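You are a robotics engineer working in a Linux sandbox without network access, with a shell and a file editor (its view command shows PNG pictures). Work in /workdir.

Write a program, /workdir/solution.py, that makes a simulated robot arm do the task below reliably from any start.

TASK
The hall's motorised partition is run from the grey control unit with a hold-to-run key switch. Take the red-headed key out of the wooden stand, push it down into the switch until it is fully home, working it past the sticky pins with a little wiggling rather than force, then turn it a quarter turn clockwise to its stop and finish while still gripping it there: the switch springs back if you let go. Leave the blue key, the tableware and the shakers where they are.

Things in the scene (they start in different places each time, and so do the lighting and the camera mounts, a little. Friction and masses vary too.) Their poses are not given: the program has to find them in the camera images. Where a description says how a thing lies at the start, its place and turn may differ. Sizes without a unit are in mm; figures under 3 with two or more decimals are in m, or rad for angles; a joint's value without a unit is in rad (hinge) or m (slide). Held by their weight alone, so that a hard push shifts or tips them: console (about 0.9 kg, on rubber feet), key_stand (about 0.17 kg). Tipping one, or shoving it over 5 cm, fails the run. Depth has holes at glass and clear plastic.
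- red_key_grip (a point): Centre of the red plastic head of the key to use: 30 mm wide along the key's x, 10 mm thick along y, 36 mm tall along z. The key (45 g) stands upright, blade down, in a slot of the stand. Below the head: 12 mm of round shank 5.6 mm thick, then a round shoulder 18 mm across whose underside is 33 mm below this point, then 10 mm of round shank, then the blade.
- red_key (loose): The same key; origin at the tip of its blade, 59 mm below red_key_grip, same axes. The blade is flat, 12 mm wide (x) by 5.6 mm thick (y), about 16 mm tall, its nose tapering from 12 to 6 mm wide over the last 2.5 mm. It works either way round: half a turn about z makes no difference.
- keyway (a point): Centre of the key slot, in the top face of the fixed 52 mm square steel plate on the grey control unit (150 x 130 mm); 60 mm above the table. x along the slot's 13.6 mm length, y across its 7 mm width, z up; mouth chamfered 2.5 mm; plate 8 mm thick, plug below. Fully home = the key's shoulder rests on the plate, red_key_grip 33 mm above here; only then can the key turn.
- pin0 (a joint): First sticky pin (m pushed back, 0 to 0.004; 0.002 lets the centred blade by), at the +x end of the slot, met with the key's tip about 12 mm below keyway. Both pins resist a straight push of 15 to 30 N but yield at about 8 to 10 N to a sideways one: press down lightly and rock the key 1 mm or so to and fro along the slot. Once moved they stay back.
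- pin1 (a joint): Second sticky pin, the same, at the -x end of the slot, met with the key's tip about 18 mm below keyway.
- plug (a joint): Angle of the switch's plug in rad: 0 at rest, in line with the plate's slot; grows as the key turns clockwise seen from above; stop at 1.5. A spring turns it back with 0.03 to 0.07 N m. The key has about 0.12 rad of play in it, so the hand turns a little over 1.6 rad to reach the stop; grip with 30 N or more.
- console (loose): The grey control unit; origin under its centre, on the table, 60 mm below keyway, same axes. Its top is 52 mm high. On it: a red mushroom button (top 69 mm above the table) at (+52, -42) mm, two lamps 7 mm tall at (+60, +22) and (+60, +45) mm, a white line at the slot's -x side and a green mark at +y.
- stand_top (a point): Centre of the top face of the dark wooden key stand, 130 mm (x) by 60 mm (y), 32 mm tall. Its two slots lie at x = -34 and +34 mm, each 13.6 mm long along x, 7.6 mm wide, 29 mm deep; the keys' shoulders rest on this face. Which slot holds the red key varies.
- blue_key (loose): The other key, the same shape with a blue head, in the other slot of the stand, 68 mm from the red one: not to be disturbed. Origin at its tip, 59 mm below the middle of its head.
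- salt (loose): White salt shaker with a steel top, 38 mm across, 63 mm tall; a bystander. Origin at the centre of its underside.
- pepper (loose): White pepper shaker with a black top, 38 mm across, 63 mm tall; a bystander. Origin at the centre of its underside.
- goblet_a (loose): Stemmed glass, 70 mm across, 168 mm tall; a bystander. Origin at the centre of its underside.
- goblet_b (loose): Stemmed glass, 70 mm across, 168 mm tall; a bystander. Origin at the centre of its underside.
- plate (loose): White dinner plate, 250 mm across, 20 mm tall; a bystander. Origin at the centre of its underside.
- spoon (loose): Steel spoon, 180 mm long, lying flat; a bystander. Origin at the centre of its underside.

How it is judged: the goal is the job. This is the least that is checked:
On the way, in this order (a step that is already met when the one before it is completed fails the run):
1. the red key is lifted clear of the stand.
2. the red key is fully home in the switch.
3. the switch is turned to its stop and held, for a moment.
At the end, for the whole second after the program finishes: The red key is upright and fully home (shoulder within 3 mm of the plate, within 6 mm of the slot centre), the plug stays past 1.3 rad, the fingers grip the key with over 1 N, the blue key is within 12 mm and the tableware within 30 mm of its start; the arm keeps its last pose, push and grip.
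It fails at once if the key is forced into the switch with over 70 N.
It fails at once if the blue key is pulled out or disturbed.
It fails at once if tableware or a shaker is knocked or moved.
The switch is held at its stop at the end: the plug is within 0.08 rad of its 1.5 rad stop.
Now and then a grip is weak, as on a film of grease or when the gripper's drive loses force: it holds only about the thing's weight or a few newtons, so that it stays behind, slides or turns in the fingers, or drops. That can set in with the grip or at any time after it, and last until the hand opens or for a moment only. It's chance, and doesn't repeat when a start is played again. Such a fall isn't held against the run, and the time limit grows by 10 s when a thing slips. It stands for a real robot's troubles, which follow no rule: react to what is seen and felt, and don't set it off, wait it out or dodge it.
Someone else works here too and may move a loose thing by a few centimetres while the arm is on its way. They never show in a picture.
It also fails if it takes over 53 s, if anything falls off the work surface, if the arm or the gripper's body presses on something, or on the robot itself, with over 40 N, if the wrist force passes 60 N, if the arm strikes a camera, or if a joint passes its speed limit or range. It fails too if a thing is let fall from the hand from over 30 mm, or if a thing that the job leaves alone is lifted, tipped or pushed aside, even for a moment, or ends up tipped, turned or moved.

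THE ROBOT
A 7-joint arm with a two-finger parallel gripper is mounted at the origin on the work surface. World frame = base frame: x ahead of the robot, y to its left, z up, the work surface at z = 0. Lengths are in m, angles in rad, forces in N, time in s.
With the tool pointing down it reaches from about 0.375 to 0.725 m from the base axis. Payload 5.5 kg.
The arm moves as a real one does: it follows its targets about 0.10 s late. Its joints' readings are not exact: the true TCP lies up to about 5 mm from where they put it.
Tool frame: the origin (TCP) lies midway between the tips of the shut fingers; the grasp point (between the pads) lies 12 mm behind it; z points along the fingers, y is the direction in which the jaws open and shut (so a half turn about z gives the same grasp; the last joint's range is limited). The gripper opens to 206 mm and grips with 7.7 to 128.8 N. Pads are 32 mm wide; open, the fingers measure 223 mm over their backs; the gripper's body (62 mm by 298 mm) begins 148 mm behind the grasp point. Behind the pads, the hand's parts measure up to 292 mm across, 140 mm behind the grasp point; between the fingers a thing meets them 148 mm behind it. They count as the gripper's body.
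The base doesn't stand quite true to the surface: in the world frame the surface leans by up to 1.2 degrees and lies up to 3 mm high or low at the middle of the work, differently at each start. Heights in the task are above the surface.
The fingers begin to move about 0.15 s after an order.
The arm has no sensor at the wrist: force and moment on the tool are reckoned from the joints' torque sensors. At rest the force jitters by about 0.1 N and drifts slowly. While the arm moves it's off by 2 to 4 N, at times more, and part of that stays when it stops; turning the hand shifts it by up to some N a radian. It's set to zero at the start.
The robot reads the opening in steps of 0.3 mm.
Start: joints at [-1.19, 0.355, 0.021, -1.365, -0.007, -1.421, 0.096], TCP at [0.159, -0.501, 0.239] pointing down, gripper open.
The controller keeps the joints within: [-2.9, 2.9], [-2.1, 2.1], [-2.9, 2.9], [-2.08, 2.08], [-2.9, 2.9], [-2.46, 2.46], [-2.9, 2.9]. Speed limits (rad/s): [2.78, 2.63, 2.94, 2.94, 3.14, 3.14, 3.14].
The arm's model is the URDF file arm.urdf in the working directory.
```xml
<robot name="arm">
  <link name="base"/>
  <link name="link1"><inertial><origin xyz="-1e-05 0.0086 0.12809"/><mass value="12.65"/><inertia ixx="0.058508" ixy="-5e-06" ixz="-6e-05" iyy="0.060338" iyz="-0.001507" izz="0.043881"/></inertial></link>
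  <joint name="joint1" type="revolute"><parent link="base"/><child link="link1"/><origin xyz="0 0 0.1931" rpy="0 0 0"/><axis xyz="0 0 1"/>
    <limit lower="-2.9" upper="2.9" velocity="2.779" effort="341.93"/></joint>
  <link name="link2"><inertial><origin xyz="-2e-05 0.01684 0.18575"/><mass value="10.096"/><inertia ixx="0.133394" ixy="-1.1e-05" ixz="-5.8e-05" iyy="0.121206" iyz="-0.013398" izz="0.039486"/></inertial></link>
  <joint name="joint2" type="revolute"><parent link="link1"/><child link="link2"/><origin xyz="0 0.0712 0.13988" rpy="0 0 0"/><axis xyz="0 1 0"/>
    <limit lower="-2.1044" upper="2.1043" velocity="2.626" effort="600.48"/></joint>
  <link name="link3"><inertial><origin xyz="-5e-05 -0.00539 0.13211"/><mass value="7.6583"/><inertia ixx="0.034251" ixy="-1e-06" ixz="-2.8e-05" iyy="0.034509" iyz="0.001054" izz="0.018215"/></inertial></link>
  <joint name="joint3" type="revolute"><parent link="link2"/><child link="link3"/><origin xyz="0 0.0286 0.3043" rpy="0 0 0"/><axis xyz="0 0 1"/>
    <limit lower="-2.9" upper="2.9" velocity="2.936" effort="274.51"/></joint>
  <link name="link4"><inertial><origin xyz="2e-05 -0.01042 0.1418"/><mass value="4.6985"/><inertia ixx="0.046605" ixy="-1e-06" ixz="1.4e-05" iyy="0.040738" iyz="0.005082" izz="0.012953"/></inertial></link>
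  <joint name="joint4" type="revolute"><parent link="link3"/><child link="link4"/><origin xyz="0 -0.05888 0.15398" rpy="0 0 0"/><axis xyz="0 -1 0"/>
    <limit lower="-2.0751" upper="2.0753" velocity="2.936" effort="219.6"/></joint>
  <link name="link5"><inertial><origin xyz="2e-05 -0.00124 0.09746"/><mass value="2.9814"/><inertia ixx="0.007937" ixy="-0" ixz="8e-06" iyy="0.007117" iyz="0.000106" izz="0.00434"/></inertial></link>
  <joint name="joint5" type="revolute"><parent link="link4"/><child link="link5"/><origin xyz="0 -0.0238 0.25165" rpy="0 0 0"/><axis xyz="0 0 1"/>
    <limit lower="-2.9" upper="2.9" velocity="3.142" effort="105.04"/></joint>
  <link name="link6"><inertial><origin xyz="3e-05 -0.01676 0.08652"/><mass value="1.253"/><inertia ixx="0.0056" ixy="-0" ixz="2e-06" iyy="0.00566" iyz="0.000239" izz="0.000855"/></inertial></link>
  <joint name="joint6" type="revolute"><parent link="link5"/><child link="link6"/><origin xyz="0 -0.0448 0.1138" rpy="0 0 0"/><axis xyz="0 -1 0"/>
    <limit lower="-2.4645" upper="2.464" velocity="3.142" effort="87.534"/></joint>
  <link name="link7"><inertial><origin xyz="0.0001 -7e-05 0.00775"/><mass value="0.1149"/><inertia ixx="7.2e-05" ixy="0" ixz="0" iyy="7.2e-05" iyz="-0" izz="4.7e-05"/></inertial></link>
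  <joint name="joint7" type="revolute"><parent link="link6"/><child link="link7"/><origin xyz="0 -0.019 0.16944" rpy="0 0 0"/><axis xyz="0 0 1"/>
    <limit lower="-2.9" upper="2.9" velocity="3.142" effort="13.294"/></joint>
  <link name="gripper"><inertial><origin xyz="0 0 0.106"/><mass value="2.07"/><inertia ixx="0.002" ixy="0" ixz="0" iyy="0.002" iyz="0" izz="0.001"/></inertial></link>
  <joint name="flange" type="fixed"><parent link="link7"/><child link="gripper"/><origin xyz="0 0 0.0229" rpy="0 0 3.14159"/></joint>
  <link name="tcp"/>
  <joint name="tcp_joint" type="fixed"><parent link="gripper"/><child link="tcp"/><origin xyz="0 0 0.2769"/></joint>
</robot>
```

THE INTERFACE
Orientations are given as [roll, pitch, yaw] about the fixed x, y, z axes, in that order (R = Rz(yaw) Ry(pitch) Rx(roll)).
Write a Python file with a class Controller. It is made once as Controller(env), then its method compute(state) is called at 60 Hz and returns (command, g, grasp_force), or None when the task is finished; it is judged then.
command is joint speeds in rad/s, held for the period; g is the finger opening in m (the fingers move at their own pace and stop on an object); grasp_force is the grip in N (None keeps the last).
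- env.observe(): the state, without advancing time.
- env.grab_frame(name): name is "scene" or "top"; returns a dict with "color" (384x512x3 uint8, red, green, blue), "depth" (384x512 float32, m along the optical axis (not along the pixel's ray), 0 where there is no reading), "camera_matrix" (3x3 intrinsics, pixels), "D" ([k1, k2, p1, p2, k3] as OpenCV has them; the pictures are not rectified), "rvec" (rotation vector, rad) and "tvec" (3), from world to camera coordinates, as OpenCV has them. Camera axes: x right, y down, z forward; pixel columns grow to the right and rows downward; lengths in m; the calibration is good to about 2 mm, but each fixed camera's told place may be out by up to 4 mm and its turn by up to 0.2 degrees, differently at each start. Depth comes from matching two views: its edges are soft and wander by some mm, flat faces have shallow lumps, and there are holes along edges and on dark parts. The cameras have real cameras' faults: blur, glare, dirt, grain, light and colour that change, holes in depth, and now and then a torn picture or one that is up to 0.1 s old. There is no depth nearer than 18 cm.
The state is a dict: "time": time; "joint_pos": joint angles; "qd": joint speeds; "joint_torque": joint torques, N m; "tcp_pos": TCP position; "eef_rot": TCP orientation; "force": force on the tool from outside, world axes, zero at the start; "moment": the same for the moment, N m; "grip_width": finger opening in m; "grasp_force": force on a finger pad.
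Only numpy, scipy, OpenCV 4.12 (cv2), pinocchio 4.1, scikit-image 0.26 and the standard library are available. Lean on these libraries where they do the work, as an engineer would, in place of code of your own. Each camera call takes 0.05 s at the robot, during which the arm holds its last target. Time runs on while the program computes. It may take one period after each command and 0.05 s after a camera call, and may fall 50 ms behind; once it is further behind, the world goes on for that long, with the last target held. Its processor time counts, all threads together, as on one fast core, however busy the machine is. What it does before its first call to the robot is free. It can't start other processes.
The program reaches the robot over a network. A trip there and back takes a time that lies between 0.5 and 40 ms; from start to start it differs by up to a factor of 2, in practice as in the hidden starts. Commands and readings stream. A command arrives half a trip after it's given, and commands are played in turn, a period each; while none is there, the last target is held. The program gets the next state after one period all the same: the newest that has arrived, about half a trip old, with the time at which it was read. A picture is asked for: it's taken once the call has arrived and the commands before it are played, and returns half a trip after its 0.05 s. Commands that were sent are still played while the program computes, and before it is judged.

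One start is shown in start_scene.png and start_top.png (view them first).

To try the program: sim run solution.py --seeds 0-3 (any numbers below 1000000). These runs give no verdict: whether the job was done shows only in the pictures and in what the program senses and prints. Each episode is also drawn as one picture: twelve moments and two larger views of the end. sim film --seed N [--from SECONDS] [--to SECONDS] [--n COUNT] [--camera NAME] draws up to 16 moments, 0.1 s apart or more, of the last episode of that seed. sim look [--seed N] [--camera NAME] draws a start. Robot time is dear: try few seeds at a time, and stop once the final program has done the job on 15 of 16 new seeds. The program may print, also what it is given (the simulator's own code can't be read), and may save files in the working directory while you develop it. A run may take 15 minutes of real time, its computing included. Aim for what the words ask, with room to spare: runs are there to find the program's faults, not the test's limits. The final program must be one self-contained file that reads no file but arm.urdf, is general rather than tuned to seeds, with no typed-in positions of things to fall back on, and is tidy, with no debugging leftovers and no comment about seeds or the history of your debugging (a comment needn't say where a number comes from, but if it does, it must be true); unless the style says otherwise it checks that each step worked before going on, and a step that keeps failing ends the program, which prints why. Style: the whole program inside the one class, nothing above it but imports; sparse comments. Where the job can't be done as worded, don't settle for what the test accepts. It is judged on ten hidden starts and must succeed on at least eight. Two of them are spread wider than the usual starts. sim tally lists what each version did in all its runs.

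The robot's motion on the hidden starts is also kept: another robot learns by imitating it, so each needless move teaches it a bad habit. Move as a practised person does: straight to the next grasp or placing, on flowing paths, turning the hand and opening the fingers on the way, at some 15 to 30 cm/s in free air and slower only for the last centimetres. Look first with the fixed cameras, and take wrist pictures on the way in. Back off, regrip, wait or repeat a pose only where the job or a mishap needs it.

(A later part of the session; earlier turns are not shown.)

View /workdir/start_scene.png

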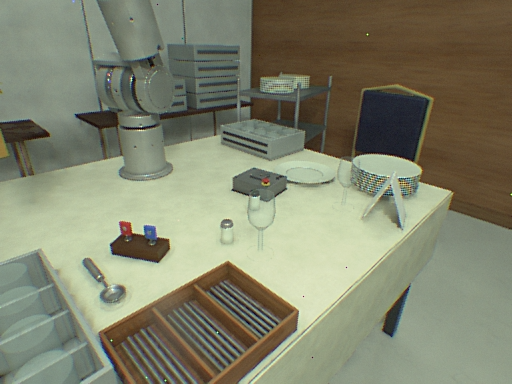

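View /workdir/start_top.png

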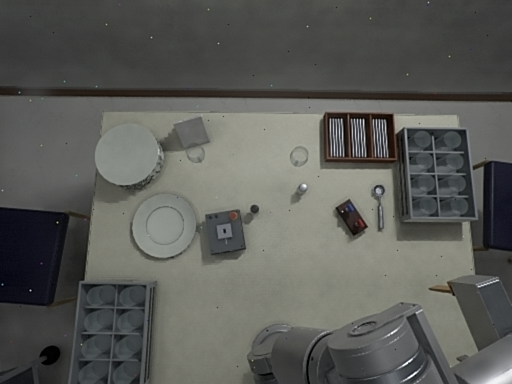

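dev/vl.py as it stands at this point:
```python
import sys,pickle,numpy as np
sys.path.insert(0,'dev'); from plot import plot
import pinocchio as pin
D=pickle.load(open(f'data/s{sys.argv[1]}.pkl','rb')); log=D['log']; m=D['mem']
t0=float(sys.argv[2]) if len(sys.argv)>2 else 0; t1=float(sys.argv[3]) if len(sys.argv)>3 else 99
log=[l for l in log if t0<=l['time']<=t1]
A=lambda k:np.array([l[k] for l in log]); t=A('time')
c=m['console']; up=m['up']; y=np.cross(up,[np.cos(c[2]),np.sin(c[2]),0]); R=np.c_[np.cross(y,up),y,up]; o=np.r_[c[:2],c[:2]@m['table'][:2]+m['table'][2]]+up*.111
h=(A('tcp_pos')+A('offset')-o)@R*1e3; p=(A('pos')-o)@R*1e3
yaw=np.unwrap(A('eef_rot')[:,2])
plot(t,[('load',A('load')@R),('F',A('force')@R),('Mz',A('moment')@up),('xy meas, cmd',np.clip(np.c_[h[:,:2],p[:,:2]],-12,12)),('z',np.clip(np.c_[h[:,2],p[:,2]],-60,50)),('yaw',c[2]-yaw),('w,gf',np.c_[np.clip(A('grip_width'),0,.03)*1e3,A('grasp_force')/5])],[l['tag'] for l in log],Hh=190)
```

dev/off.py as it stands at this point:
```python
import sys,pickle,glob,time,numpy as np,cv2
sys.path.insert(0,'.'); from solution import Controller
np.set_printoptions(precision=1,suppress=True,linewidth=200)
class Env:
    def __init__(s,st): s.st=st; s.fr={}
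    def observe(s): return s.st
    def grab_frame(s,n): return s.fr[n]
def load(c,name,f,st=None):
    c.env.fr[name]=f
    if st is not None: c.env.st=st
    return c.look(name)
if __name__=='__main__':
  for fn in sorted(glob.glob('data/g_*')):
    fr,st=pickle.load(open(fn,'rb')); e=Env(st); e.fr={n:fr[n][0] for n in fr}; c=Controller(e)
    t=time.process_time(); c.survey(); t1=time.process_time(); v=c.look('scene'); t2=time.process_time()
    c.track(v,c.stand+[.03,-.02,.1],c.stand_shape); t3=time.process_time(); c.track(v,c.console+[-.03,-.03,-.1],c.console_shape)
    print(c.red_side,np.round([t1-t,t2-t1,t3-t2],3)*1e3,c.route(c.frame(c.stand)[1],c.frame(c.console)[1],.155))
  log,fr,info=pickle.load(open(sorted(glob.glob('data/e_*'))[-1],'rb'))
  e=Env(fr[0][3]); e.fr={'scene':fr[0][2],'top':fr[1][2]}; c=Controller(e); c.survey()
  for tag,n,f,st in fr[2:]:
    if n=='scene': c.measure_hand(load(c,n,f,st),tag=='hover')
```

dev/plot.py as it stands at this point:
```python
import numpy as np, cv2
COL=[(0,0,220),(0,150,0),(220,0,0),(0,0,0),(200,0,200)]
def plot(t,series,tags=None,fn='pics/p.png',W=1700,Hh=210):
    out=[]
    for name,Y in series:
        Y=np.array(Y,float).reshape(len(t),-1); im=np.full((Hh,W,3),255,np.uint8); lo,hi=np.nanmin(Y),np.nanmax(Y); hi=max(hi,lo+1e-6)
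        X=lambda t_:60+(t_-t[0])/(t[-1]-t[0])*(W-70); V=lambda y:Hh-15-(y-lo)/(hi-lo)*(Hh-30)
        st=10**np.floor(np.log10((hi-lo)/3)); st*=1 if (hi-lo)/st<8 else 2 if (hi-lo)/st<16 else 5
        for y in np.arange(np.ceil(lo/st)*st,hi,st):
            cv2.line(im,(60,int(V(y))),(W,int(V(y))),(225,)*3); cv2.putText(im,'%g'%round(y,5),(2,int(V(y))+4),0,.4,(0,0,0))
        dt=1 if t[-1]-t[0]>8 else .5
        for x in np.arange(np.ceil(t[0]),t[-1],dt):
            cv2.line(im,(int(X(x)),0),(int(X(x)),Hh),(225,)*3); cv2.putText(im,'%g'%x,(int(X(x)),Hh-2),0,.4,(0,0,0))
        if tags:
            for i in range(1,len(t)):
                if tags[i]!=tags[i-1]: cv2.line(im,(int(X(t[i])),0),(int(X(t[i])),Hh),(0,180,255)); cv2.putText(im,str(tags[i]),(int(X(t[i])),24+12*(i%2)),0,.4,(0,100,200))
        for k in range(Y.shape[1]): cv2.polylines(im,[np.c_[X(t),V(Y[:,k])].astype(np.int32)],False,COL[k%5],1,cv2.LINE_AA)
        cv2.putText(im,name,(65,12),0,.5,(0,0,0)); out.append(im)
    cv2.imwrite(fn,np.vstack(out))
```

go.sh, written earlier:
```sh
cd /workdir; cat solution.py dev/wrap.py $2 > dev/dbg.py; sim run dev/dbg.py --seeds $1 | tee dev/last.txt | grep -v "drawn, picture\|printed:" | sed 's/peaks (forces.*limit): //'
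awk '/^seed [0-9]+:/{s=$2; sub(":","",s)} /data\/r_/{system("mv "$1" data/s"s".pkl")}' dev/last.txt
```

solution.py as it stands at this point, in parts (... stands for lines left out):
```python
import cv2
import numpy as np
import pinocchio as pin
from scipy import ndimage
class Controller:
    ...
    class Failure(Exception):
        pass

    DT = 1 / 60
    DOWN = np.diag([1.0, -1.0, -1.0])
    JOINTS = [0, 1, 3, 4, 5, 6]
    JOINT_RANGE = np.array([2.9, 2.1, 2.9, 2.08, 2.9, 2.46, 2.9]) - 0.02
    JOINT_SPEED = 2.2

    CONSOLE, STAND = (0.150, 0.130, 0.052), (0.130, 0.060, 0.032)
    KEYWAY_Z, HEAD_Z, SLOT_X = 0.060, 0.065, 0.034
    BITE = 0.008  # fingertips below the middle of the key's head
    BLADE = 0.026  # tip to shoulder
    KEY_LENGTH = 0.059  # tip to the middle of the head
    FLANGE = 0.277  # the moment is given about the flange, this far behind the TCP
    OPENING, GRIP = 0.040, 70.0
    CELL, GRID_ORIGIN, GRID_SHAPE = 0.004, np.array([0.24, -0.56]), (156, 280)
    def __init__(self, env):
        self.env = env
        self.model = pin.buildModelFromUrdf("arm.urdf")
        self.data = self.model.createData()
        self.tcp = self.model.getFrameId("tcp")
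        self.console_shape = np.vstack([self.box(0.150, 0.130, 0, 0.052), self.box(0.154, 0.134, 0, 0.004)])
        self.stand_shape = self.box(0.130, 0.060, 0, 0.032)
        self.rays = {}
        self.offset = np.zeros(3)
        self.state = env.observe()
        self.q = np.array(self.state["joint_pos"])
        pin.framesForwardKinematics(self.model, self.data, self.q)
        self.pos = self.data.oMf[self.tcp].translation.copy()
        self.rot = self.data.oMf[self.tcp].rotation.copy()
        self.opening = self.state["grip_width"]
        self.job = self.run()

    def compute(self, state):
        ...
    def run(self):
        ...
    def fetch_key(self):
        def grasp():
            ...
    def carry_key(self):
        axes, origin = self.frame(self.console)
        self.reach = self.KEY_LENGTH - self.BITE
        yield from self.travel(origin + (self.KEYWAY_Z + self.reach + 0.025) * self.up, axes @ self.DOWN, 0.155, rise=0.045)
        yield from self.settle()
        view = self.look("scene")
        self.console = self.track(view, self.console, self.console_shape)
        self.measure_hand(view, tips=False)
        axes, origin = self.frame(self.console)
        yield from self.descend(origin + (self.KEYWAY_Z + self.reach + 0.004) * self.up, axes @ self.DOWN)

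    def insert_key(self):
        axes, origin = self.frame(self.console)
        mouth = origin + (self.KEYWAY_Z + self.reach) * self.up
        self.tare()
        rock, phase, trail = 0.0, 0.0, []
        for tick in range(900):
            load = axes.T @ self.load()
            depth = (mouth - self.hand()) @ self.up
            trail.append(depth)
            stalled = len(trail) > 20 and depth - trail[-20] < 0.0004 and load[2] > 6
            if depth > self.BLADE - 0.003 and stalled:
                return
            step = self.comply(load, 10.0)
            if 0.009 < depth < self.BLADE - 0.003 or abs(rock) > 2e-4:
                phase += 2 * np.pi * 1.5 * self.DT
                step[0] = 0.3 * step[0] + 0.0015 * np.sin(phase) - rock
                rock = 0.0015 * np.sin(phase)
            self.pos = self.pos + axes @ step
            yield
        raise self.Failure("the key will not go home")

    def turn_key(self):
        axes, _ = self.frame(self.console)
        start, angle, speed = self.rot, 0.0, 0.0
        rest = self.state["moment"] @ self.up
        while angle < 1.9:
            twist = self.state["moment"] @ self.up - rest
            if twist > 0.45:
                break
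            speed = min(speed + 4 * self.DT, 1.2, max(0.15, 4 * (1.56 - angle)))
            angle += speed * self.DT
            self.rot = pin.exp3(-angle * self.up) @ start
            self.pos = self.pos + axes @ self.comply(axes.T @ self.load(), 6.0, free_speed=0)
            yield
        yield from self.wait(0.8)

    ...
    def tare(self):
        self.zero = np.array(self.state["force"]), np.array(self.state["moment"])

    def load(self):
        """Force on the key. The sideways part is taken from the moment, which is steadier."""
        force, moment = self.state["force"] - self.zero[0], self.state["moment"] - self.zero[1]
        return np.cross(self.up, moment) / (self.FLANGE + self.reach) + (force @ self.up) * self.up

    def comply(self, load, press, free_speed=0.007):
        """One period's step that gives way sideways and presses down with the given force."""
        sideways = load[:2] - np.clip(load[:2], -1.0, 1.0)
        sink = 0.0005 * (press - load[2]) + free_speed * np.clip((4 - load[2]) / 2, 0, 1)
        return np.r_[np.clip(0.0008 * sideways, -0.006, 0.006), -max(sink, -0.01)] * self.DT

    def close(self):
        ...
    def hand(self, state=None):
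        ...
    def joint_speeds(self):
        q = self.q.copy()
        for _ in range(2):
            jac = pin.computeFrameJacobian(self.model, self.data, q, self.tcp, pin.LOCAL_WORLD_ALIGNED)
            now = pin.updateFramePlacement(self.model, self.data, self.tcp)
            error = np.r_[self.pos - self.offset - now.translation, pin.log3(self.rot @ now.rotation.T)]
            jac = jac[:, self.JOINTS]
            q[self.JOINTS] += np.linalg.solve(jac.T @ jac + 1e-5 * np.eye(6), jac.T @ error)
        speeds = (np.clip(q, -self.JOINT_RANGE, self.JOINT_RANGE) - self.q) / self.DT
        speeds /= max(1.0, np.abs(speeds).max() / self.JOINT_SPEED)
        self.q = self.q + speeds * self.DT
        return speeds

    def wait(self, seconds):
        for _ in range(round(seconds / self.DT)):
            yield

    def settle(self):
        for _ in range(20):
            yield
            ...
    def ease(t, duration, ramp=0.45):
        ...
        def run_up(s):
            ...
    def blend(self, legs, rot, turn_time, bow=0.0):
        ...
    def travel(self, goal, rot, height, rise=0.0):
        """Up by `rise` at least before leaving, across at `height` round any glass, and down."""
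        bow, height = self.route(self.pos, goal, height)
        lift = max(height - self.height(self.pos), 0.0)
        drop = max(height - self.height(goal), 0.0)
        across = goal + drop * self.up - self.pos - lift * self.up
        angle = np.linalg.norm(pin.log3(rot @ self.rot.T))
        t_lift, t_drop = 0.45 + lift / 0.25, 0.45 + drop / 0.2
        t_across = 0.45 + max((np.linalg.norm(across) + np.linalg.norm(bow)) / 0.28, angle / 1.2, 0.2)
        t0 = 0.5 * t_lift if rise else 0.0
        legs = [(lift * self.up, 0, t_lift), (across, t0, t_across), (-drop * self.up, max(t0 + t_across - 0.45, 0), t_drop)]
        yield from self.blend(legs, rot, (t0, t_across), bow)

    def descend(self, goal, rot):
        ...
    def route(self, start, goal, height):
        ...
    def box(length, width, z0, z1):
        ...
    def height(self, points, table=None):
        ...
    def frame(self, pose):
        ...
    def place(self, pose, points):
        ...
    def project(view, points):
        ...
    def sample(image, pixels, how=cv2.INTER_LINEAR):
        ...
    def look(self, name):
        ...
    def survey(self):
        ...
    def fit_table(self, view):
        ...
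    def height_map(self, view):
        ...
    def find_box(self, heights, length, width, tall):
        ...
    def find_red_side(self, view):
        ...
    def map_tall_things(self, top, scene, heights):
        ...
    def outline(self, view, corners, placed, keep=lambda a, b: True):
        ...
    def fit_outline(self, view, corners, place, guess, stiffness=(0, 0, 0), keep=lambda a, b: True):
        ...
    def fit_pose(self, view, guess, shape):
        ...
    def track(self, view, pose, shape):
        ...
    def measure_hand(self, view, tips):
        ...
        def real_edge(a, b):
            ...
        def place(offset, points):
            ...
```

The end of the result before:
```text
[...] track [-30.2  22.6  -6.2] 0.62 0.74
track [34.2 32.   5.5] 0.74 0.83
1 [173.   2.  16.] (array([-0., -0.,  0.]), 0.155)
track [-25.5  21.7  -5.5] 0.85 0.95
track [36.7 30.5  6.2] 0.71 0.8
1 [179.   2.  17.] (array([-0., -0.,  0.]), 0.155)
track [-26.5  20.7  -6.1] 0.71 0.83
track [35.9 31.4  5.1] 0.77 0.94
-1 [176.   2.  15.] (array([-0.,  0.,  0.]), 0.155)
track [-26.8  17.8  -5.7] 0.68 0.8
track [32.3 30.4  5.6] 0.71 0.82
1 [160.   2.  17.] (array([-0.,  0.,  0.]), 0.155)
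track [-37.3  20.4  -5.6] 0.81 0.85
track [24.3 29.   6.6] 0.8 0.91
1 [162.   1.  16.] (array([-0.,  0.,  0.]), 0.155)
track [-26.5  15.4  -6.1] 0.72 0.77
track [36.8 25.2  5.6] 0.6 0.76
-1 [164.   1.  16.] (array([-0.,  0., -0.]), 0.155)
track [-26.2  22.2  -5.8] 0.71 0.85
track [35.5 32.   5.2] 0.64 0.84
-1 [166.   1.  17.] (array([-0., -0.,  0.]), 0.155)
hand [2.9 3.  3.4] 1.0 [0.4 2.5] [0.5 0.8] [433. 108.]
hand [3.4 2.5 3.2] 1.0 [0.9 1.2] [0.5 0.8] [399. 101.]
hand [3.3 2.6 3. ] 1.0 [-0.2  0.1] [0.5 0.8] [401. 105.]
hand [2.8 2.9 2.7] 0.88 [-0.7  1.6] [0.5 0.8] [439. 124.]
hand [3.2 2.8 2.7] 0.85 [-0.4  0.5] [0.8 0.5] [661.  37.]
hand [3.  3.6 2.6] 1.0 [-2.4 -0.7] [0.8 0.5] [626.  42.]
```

```bash
cd /workdir; bash dev/go.sh 7; python dev/vl.py 7 3
```

View /workdir/pics/p.png

```text
seed 7: ran (16.93 s, 0.15 s of it while the program computed)
  {'wrist_N': 41.56, 'joint_speed': 0.47}
    track [ 3.5  0.5 -0.3] 0.68 0.75
    hand [3.3 2.6 3.6] 1.0 [0.9 2.6] [0.53 0.85] [425. 113.]
    track [ 6.2  1.1 -0.6] 0.75 0.93
    hand [3.  2.4 3.6] 0.62 [0.1 0.3] [0.85 0.53] [660.  40.]
    Done: the key is home and held at the stop.
    data/r_1799221218748649958.pkl
1 run
```

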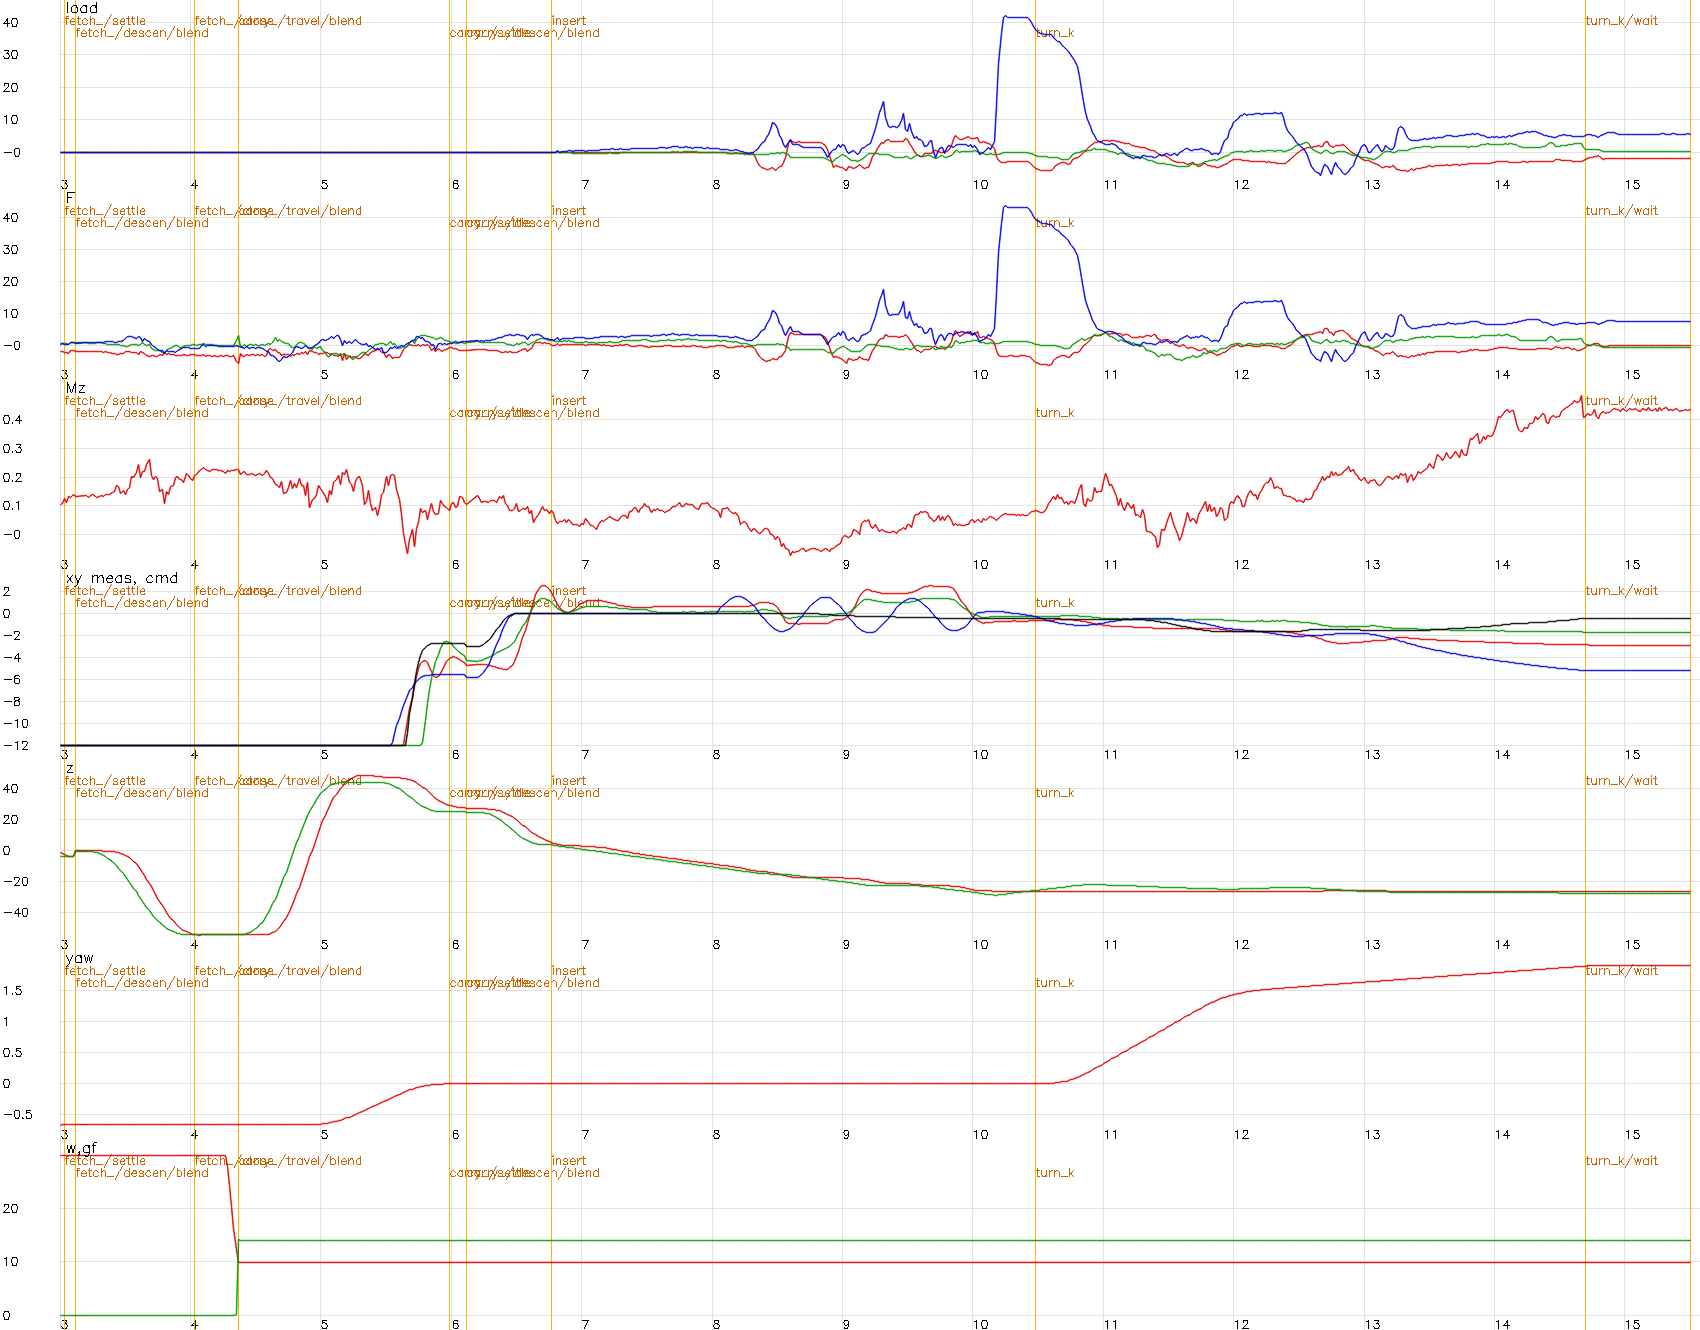

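```bash
cd /workdir; cat > dev/vt.py <<'E'
import sys; sys.path.insert(0,'dev')
from off import *; from plot import plot
D=pickle.load(open(f'data/s{sys.argv[1]}.pkl','rb')); log=[l for l in D['log'] if l['tag'].startswith(('turn','insert'))]; m=D['mem']
c=Controller(Env(D['views'][0]['state'])); c.__dict__.update(m)
v=load(c,'scene',D['views'][-2]); c.track(v,m['console'],c.console_shape); c.track(v,m['stand'],c.stand_shape)
A=lambda k:np.array([l[k] for l in log]); t=A('time'); yaw=np.unwrap(A('eef_rot')[:,2]); cy=np.unwrap([np.arctan2(r[1,0],r[0,0]) for r in A('rot')])
plot(t,[('tau7, -Mz',np.c_[A('joint_torque')[:,6],A('moment')@m['up']]),('ang',m['console'][2]-yaw),('lag',yaw-cy),('qd7',A('qd')[:,6]),('load',A('load'))],[l['tag'] for l in log])
E
python dev/vt.py 7; ls -t pics | head -3
```

View /workdir/pics/p.png

```text
track [-0.  -0.4 -0.5] 0.71 0.86
track [-3.8 -1.3 -0.2] 0.74 0.86
p.png
film_15_7.png
film_14_7.png
```

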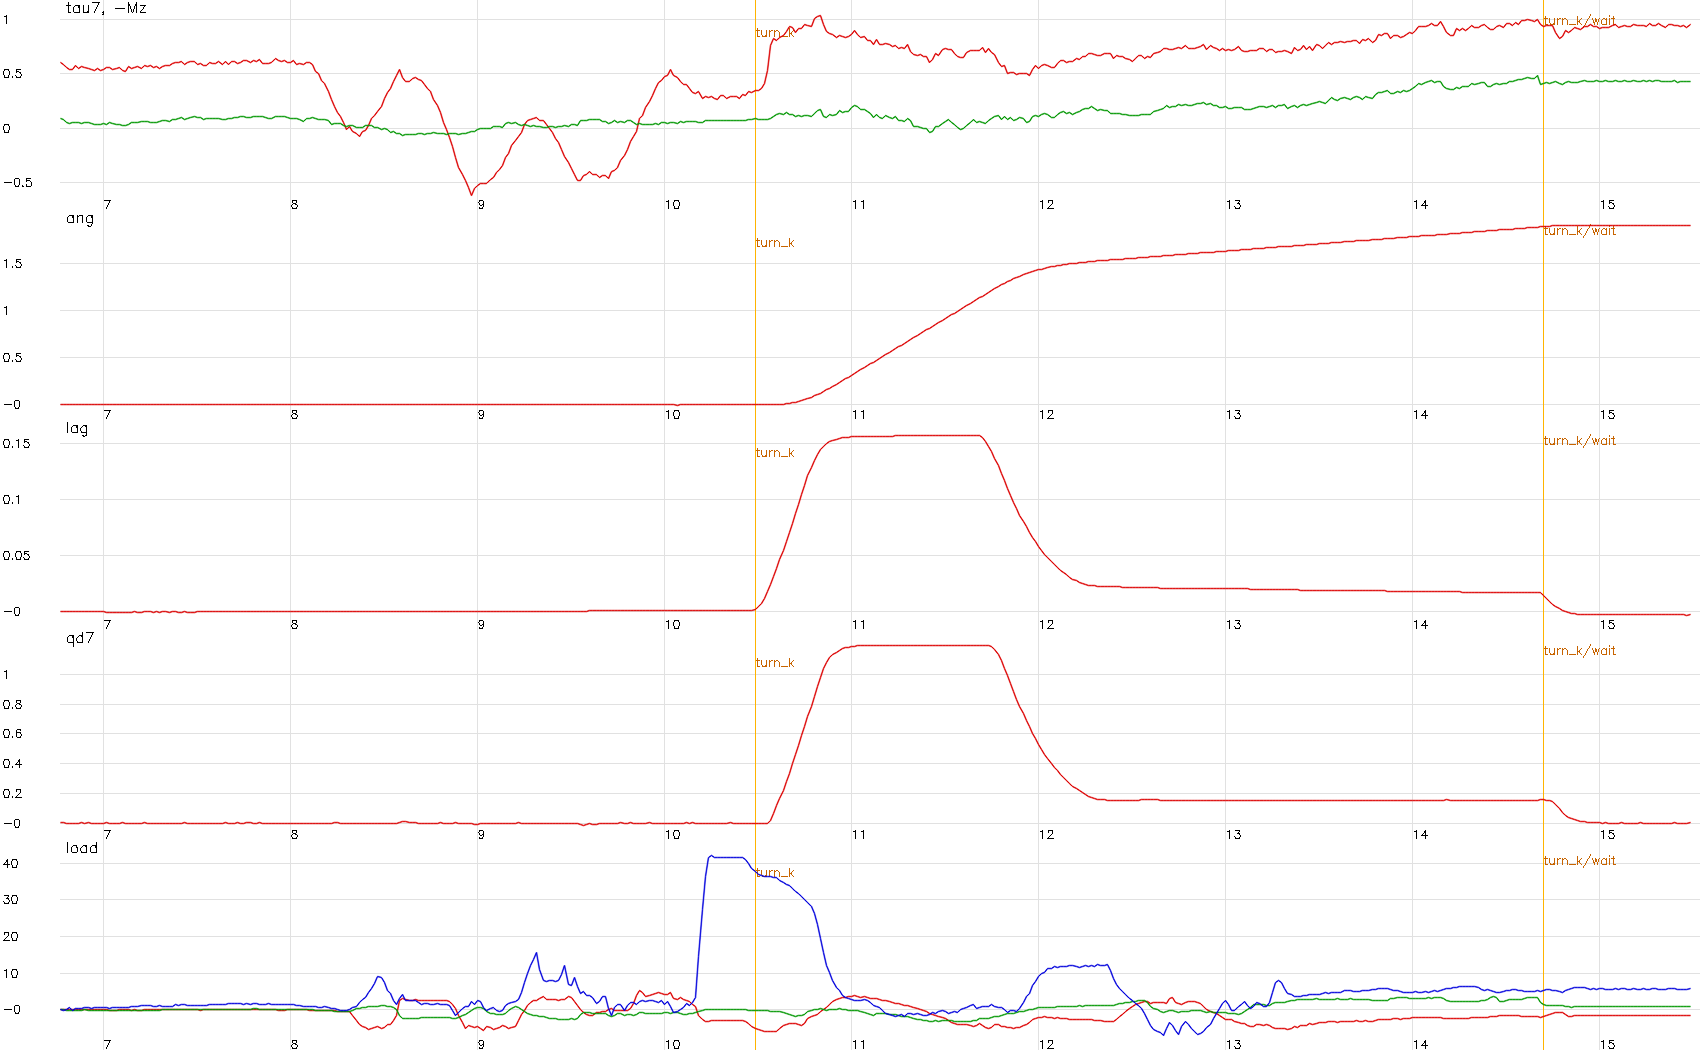

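```bash
cd /workdir; cat > dev/v3.py <<'E'
import sys,glob,pickle,numpy as np; sys.path.insert(0,'dev')
from plot import plot
log,fr,info=pickle.load(open(sorted(glob.glob('data/e_*'))[-1],'rb'))
A=lambda k:np.array([l[k] for l in log]); t=A('time'); q=A('q'); m=A('joint_pos')
for d in np.arange(.08,.17,.01):
    k=(t>.7)&(t<2.8); print(round(d,2),[round(1e3*np.std((m[:,j]-np.interp(t-d,t,q[:,j]))[k]),2) for j in range(7)])
d=.125; S=[]
for j in(0,1,3,5):
    qd=np.interp(t-d,t,q[:,j]); S.append((f'j{j+1} err mrad, v*10',np.c_[np.clip((m[:,j]-qd)*1e3,-12,12),np.clip(np.gradient(qd,t)*30,-12,12)]))
plot(t,S,[l['tag'] for l in log],Hh=300)
E
python dev/v3.py | sed 's/np.float64//g'
```

View /workdir/pics/p.png

```text
0.08 [(13.93), (12.52), (0.02), (14.49), (0.94), (4.73), (4.86)]
0.09 [(11.22), (10.9), (0.02), (12.21), (0.89), (3.78), (3.86)]
0.1 [(8.55), (9.3), (0.02), (9.94), (0.84), (2.84), (2.86)]
0.11 [(5.96), (7.71), (0.02), (7.72), (0.8), (1.91), (1.89)]
0.12 [(3.59), (6.15), (0.02), (5.58), (0.76), (1.02), (0.97)]
0.13 [(2.35), (4.64), (0.02), (3.68), (0.72), (0.45), (0.54)]
0.14 [(3.64), (3.29), (0.02), (2.58), (0.69), (1.07), (1.27)]
0.15 [(6.0), (2.33), (0.02), (3.24), (0.65), (1.96), (2.22)]
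0.16 [(8.6), (2.37), (0.02), (5.01), (0.63), (2.87), (3.18)]
```

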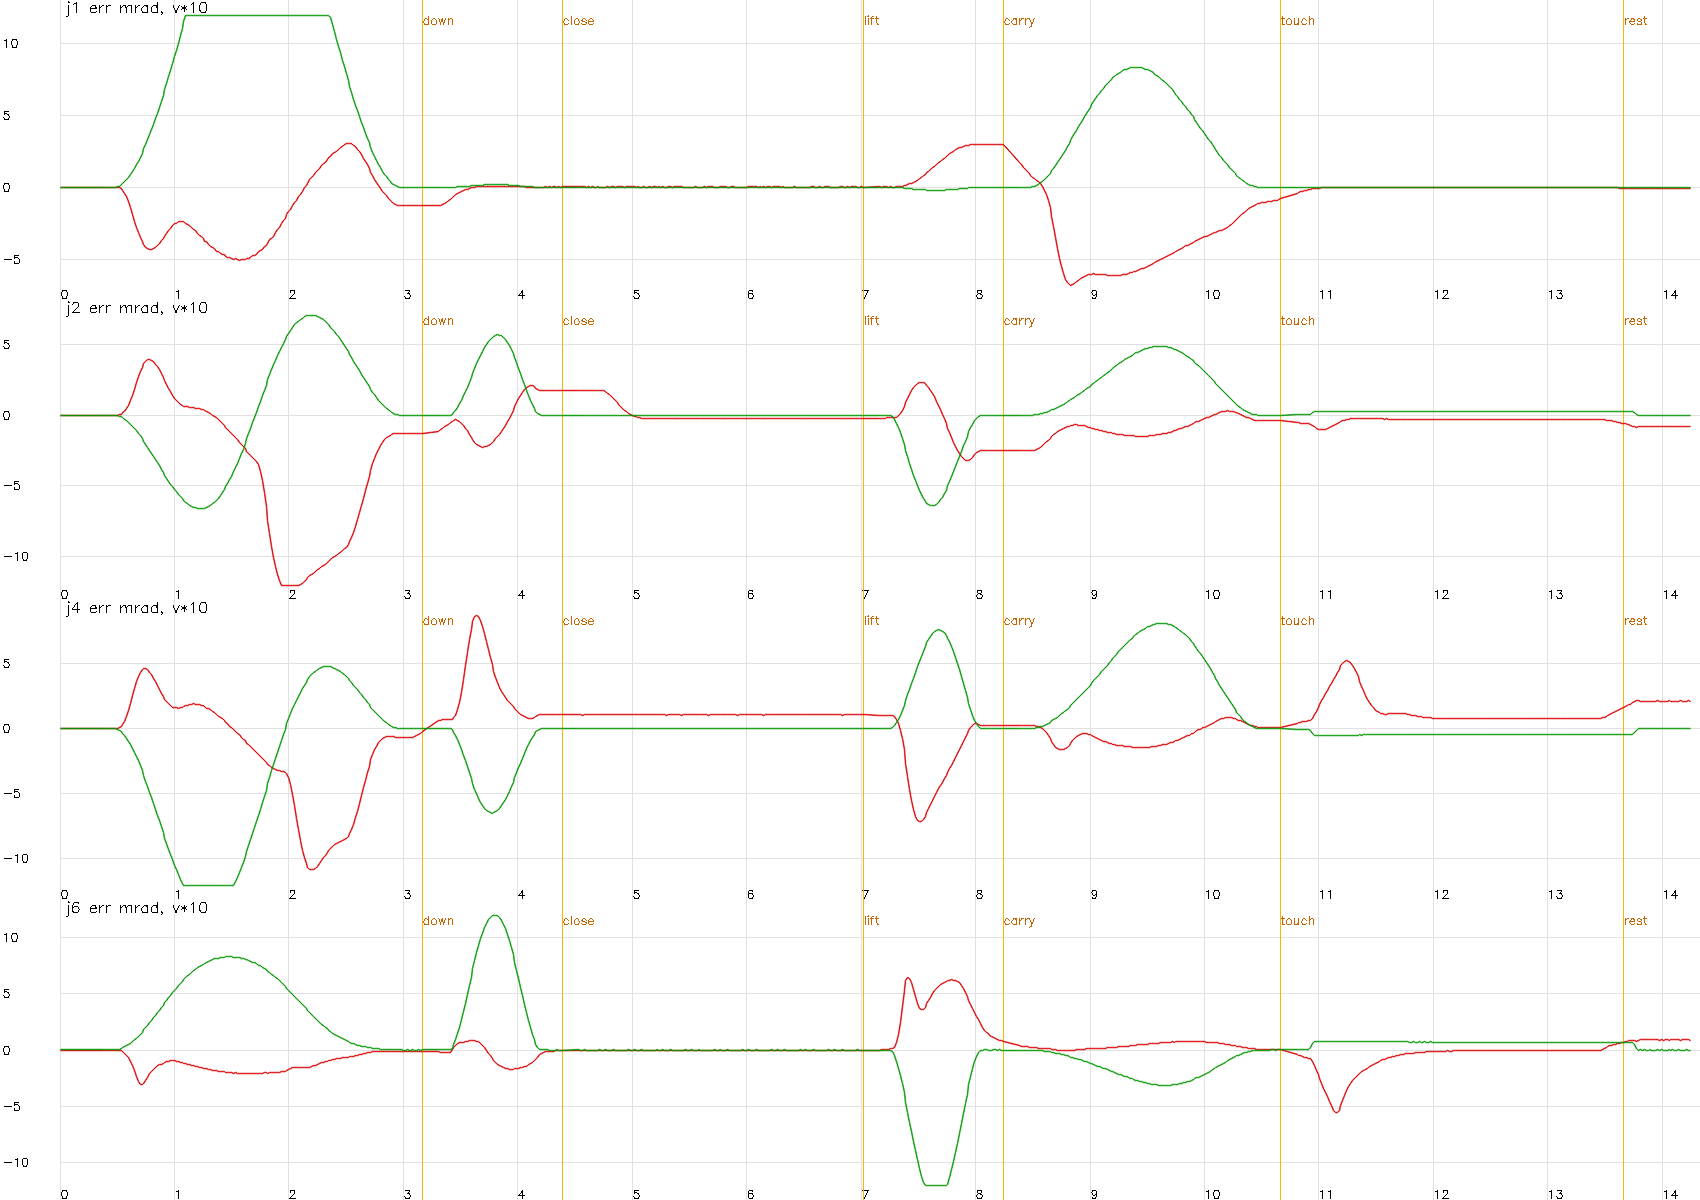

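```bash
cd /workdir; python - <<'E'
s=open('solution.py').read()
def rep(a,b):
    global s
    assert s.count(a)==1,a
    s=s.replace(a,b)
rep('''        self.q = self.q + speeds * self.DT
        return speeds
''','''        self.q = self.q + speeds * self.DT
        return speeds + self.unstick(speeds)

    def unstick(self, speeds):
        """A joint sticks for a moment when it reverses; a lead that soon fades carries it through."""
        heading = np.clip(self.heading + speeds * self.DT / 0.001, -1, 1)
        change = self.feed_forward * self.STICTION * (heading - self.heading) - self.lead * self.DT / 0.25
        self.heading, self.lead = heading, self.lead + change
        return change / self.DT
''')
rep("    JOINT_SPEED = 2.2\n","    JOINT_SPEED = 2.2\n    STICTION = np.array([2.5, 2.5, 0, 2.5, 0, 2.2, 0]) * 1e-3\n")
rep("        self.offset = np.zeros(3)\n","        self.offset = np.zeros(3)\n        self.heading, self.lead, self.feed_forward = np.zeros(7), np.zeros(7), True\n")
rep('''        t0 = 0.5 * t_lift if rise else 0.0
        legs = [(lift * self.up, 0, t_lift), (across''','''        legs, t0 = [(lift * self.up, 0, t_lift)], 0.0
        if rise:
            legs, t0 = [(0.022 * self.up, 0, 0.9), ((lift - 0.022) * self.up, 0.45, t_lift)], 0.45 + 0.5 * t_lift
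        legs += [(across''')
rep("        self.tare()\n        rock","        self.feed_forward = False\n        self.tare()\n        rock")
rep("step = self.comply(load, 10.0)","step = self.comply(load, 10.0, np.interp(depth, [0.001, 0.004, 0.008, 0.011, 0.019, 0.022], [0.006, 0.014, 0.014, 0.008, 0.008, 0.0035]))")
rep('''    def comply(self, load, press, free_speed=0.007):''','''    def comply(self, load, press, speed, slack=1.0):''')
rep("np.clip(load[:2], -1.0, 1.0)","np.clip(load[:2], -slack, slack)")
rep("sink = 0.0005 * (press - load[2]) + free_speed * np.clip((4 - load[2]) / 2, 0, 1)","sink = min(speed, 0.0004 * (press - load[2]) + speed * np.clip((5 - load[2]) / 2, 0, 1))")
rep("self.comply(axes.T @ self.load(), 6.0, free_speed=0)","self.comply(axes.T @ self.load(), 12.0, 0.0, slack=3.0)")
rep("while angle < 1.9:","while angle < 1.88:")
rep("4 * (1.56 - angle)","4 * (1.45 - angle)")
rep("self.reach + 0.025)","self.reach + 0.03)")
rep("self.reach + 0.004)","self.reach + 0.003)")
open('solution.py','w').write(s)
E
cat > dev/sum.py <<'E'
import sys; sys.path.insert(0,'dev')
from off import *
import io,contextlib
for sd in sys.argv[1:]:
    D=pickle.load(open(f'data/s{sd}.pkl','rb')); log=D['log']; m=D['mem']
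    c=Controller(Env(D['views'][0]['state'])); c.__dict__.update(m)
    v=load(c,'scene',D['views'][-2])
    with contextlib.redirect_stdout(io.StringIO()): dc=c.track(v,m['console'],c.console_shape)-m['console']; ds=c.track(v,m['stand'],c.stand_shape)-m['stand']
    ax,o=c.frame(m['console']); ins=[l for l in log if 'insert' in l['tag']]
    if not ins: print(sd,'no insert'); continue
    h=np.array([(l['tcp_pos']+l['offset']-o)@ax for l in ins])*1e3-[0,0,111]; F=np.array([l['load']@ax for l in ins]); k=h[:,2]<-10
    e=(log[-1]['tcp_pos']+log[-1]['offset']-o)@ax*1e3-[0,0,111]
    lift=[l for l in log if l['tag'].startswith('carry')]; P=np.array([l['tcp_pos'] for l in lift]); P=(P-P[0])@c.frame(m['stand'])[0]*1e3; P=P[:np.argmax(P[:,2]>26)]
    print(sd,'lift dev',abs(P[:,:2]).max(0) if len(P) else '','in xy',h[k,:2].mean(0) if k.any() else h[-1],'end',e,'Fmax',abs(F).max(0),'T ins %.1f tot %.1f'%(ins[-1]['time']-ins[0]['time'],log[-1]['time']),'moved con',dc*[1e3,1e3,57.3],'stand',ds*[1e3,1e3,57.3],'gf min %.0f'%min(l['grasp_force'] for l in lift[3:]+ins))
E
bash dev/go.sh 0-7; python dev/sum.py 0 1 2 3 4 5 6 7; sim tally
```

```text
seed 0: ran (24.34 s, 0.22 s of it while the program computed)
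  {'wrist_N': 35.57, 'joint_speed': 0.35}
    track [-5.  -1.8 -0.2] 0.79 0.88
    hand [-0.7  3.2  6.3] 1.0 [-0.5  1.7] [0.61 0.79] [488.  96.]
    track [-2.3 -1.  -0.1] 0.72 0.91
    hand [-0.4  3.5  6.2] 1.0 [-0.4  0.7] [0.88 0.48] [628.  32.]
    Stopped: the key will not go home.
    data/r_1799221338858243187.pkl
seed 1: ran (21.09 s, 0.16 s of it while the program computed)
  {'wrist_N': 38.62, 'joint_speed': 0.38}
    track [ 8.3 -7.7  1.5] 0.57 0.57
    hand [ 2.5  2.2 -0. ] 0.7 [0.2 1.2] [0.91 0.41] [724.  26.]
    track [ 6.2 -9.7  0.9] 0.75 0.87
    hand [0.6 1.2 0. ] 0.56 [ 0.3 -1.3] [0.23 0.97] [117. 106.]
    Done: the key is home and held at the stop.
    data/r_1799221336468706268.pkl
seed 2: ran (18.78 s, 0.15 s of it while the program computed)
  {'wrist_N': 27.95, 'joint_speed': 0.38}
    track [-3.9  1.2 -0.2] 0.84 0.96
    hand [ 2.7  3.3 -1.2] 0.93 [-2.5] [1.] [921.]
    track [-3.3 -0.3 -1.2] 0.71 0.81
    hand [ 1.2  4.3 -1.3] 0.84 [-1.8  0.9] [0.88 0.48] [610.  27.]
    Done: the key is home and held at the stop.
    data/r_1799221333770715059.pkl
seed 3: ran (24.97 s, 0.23 s of it while the program computed)
  {'wrist_N': 22.4, 'joint_speed': 0.29}
    track [-2.6  5.  -0. ] 0.72 0.71
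    hand [-1.   4.7 21.8] 0.94 [-5.8] [1.] [1181.]
    track [-0.8  5.3 -0.3] 0.79 0.87
    hand [-4.1  0.3 21.6] 0.71 [ 5.  -1.5] [0.68 0.74] [313.  32.]
    Stopped: the key will not go home.
    data/r_1799221341472273177.pkl
seed 4: ran (19.86 s, 0.19 s of it while the program computed)
  {'wrist_N': 39.53, 'joint_speed': 0.38}
    track [ 3.4 -1.3  0.5] 0.68 0.74
    hand [1.5 2.8 0.8] 1.0 [2.2] [0.99] [783.]
    track [ 5.1 -0.6  0.1] 0.72 0.86
    hand [-0.6  2.6  0.7] 0.9 [-3.1 -0.5] [0.91 0.42] [796.  25.]
    Done: the key is home and held at the stop.
    data/r_1799221358398867334.pkl
seed 5: ran (20.82 s, 0.2 s of it while the program computed)
  {'wrist_N': 25.23, 'joint_speed': 0.38}
    track [ 3.  -2.  -0.2] 0.66 0.82
    hand [1.8 2.5 6.9] 0.85 [-5.2] [0.99] [1527.]
    track [ 2.5  0.2 -0.4] 0.73 0.85
    hand [-0.1  4.4  6.9] 0.97 [-2.3 -0.1] [0.75 0.66] [567.  62.]
    Done: the key is home and held at the stop.
    data/r_1799221361124616804.pkl
seed 6: ran (25.17 s, 0.2 s of it while the program computed)
  {'wrist_N': 3.14, 'joint_speed': 0.21}
    track [ 0.1  2.4 -0. ] 0.68 0.69
    hand [  1.2   2.9 -29.8] 0.57 [-11.4  -5.3] [0.91 0.4 ] [828.  33.]
    track [ 3.4  2.4 -0. ] 0.74 0.81
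    hand [ -1.9   5.7 -29.8] 0.44 [-3.2  0. ] [0.77 0.64] [392.  34.]
    Stopped: the key will not go home.
    data/r_1799221363262346313.pkl
seed 7: ran (19.32 s, 0.15 s of it while the program computed)
  {'wrist_N': 30.07, 'joint_speed': 0.47}
    track [ 3.3  0.3 -0.2] 0.68 0.76
    hand [3.3 2.6 3.7] 1.0 [0.9 2.6] [0.53 0.85] [423. 113.]
    track [ 6.   1.1 -0.7] 0.76 0.95
    hand [3.  3.4 3.7] 0.75 [-1.8  0.2] [0.84 0.54] [659.  48.]
    Done: the key is home and held at the stop.
    data/r_1799221364475986161.pkl
8 run
0 lift dev [1.2 0.5] in xy [ 0.5 -1.5] end [ -0.1  -2.2 -21.2] Fmax [ 9.   4.7 44. ] T ins 15.0 tot 22.8 moved con [-0.6 -2.5 -0.1] stand [ 0.6 -0.3 -0.4] gf min 4
1 lift dev [1.3 0.3] in xy [3.5 0. ] end [ -2.4  -3.1 -27.1] Fmax [ 6.9  1.5 23.4] T ins 6.4 tot 19.7 moved con [ 1.5  3.  -0.2] stand [-0.5 -1.2  1.6] gf min 70
2 lift dev [1.3 1.4] in xy [0.  0.8] end [ -1.2  -1.  -23.6] Fmax [ 6.7  2.  10.7] T ins 4.2 tot 17.4 moved con [ 0.8 -0.6  0. ] stand [ 0.5 -0.1  0.2] gf min 3
3 lift dev [0.7 0. ] in xy [1.2 0.5 0.6] end [1.2 0.5 0.6] Fmax [ 3.8  2.1 24. ] T ins 15.0 tot 23.5 moved con [-0.1 -0.2  0.2] stand [-0.1 -0.1 -0. ] gf min 86
4 lift dev [0.7 1.1] in xy [1.1 0.5] end [ -3.   -3.  -26.6] Fmax [ 7.9  2.8 13.5] T ins 5.4 tot 18.4 moved con [ 1.1 -0.1 -0.1] stand [-0.6 -1.1  1.3] gf min 70
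5 lift dev [0.8 0.5] in xy [1.  1.4] end [ -0.7  -0.  -20.6] Fmax [ 8.4  3.7 25. ] T ins 5.6 tot 19.3 moved con [0. 0. 0.] stand [-0.2  0.1  0.1] gf min 70
6 lift dev [4.3 0.3] in xy [ 0.5 -1. ] end [  0.4  -1.9 -63.5] Fmax [1.1 1.8 2.5] T ins 15.0 tot 23.7 moved con [0.2 0.1 0. ] stand [ 0.   0.2 -0.4] gf min 0
7 lift dev [1.  0.8] in xy [0.  0.8] end [ -2.   -0.3 -22.8] Fmax [ 7.5  4.3 14.8] T ins 5.1 tot 17.9 moved con [  8.3 -12.6  -0.4] stand [-12.8  -7.   16.7] gf min 70
version 1, dev/grab.py: 12 runs, on seeds 0-11; peak wrist force 0 N, highest fall 0 mm, largest shift of a thing to be left alone 0 mm
version 2, dev/e1.py: 1 runs, on seeds 7; peak wrist force 13 N, highest fall 0 mm, largest shift of a thing to be left alone 3 mm
version 3, dev/dbg.py: 1 runs, on seeds 7; peak wrist force 2 N, highest fall 0 mm, largest shift of a thing to be left alone 0 mm
version 4, dev/dbg.py: 1 runs, on seeds 7; peak wrist force 42 N, highest fall 0 mm, largest shift of a thing to be left alone 4 mm
version 5, dev/dbg.py: 8 runs, on seeds 0-7; peak wrist force 40 N, highest fall 0 mm, largest shift of a thing to be left alone 21 mm
The program as it stands hasn't run.
```

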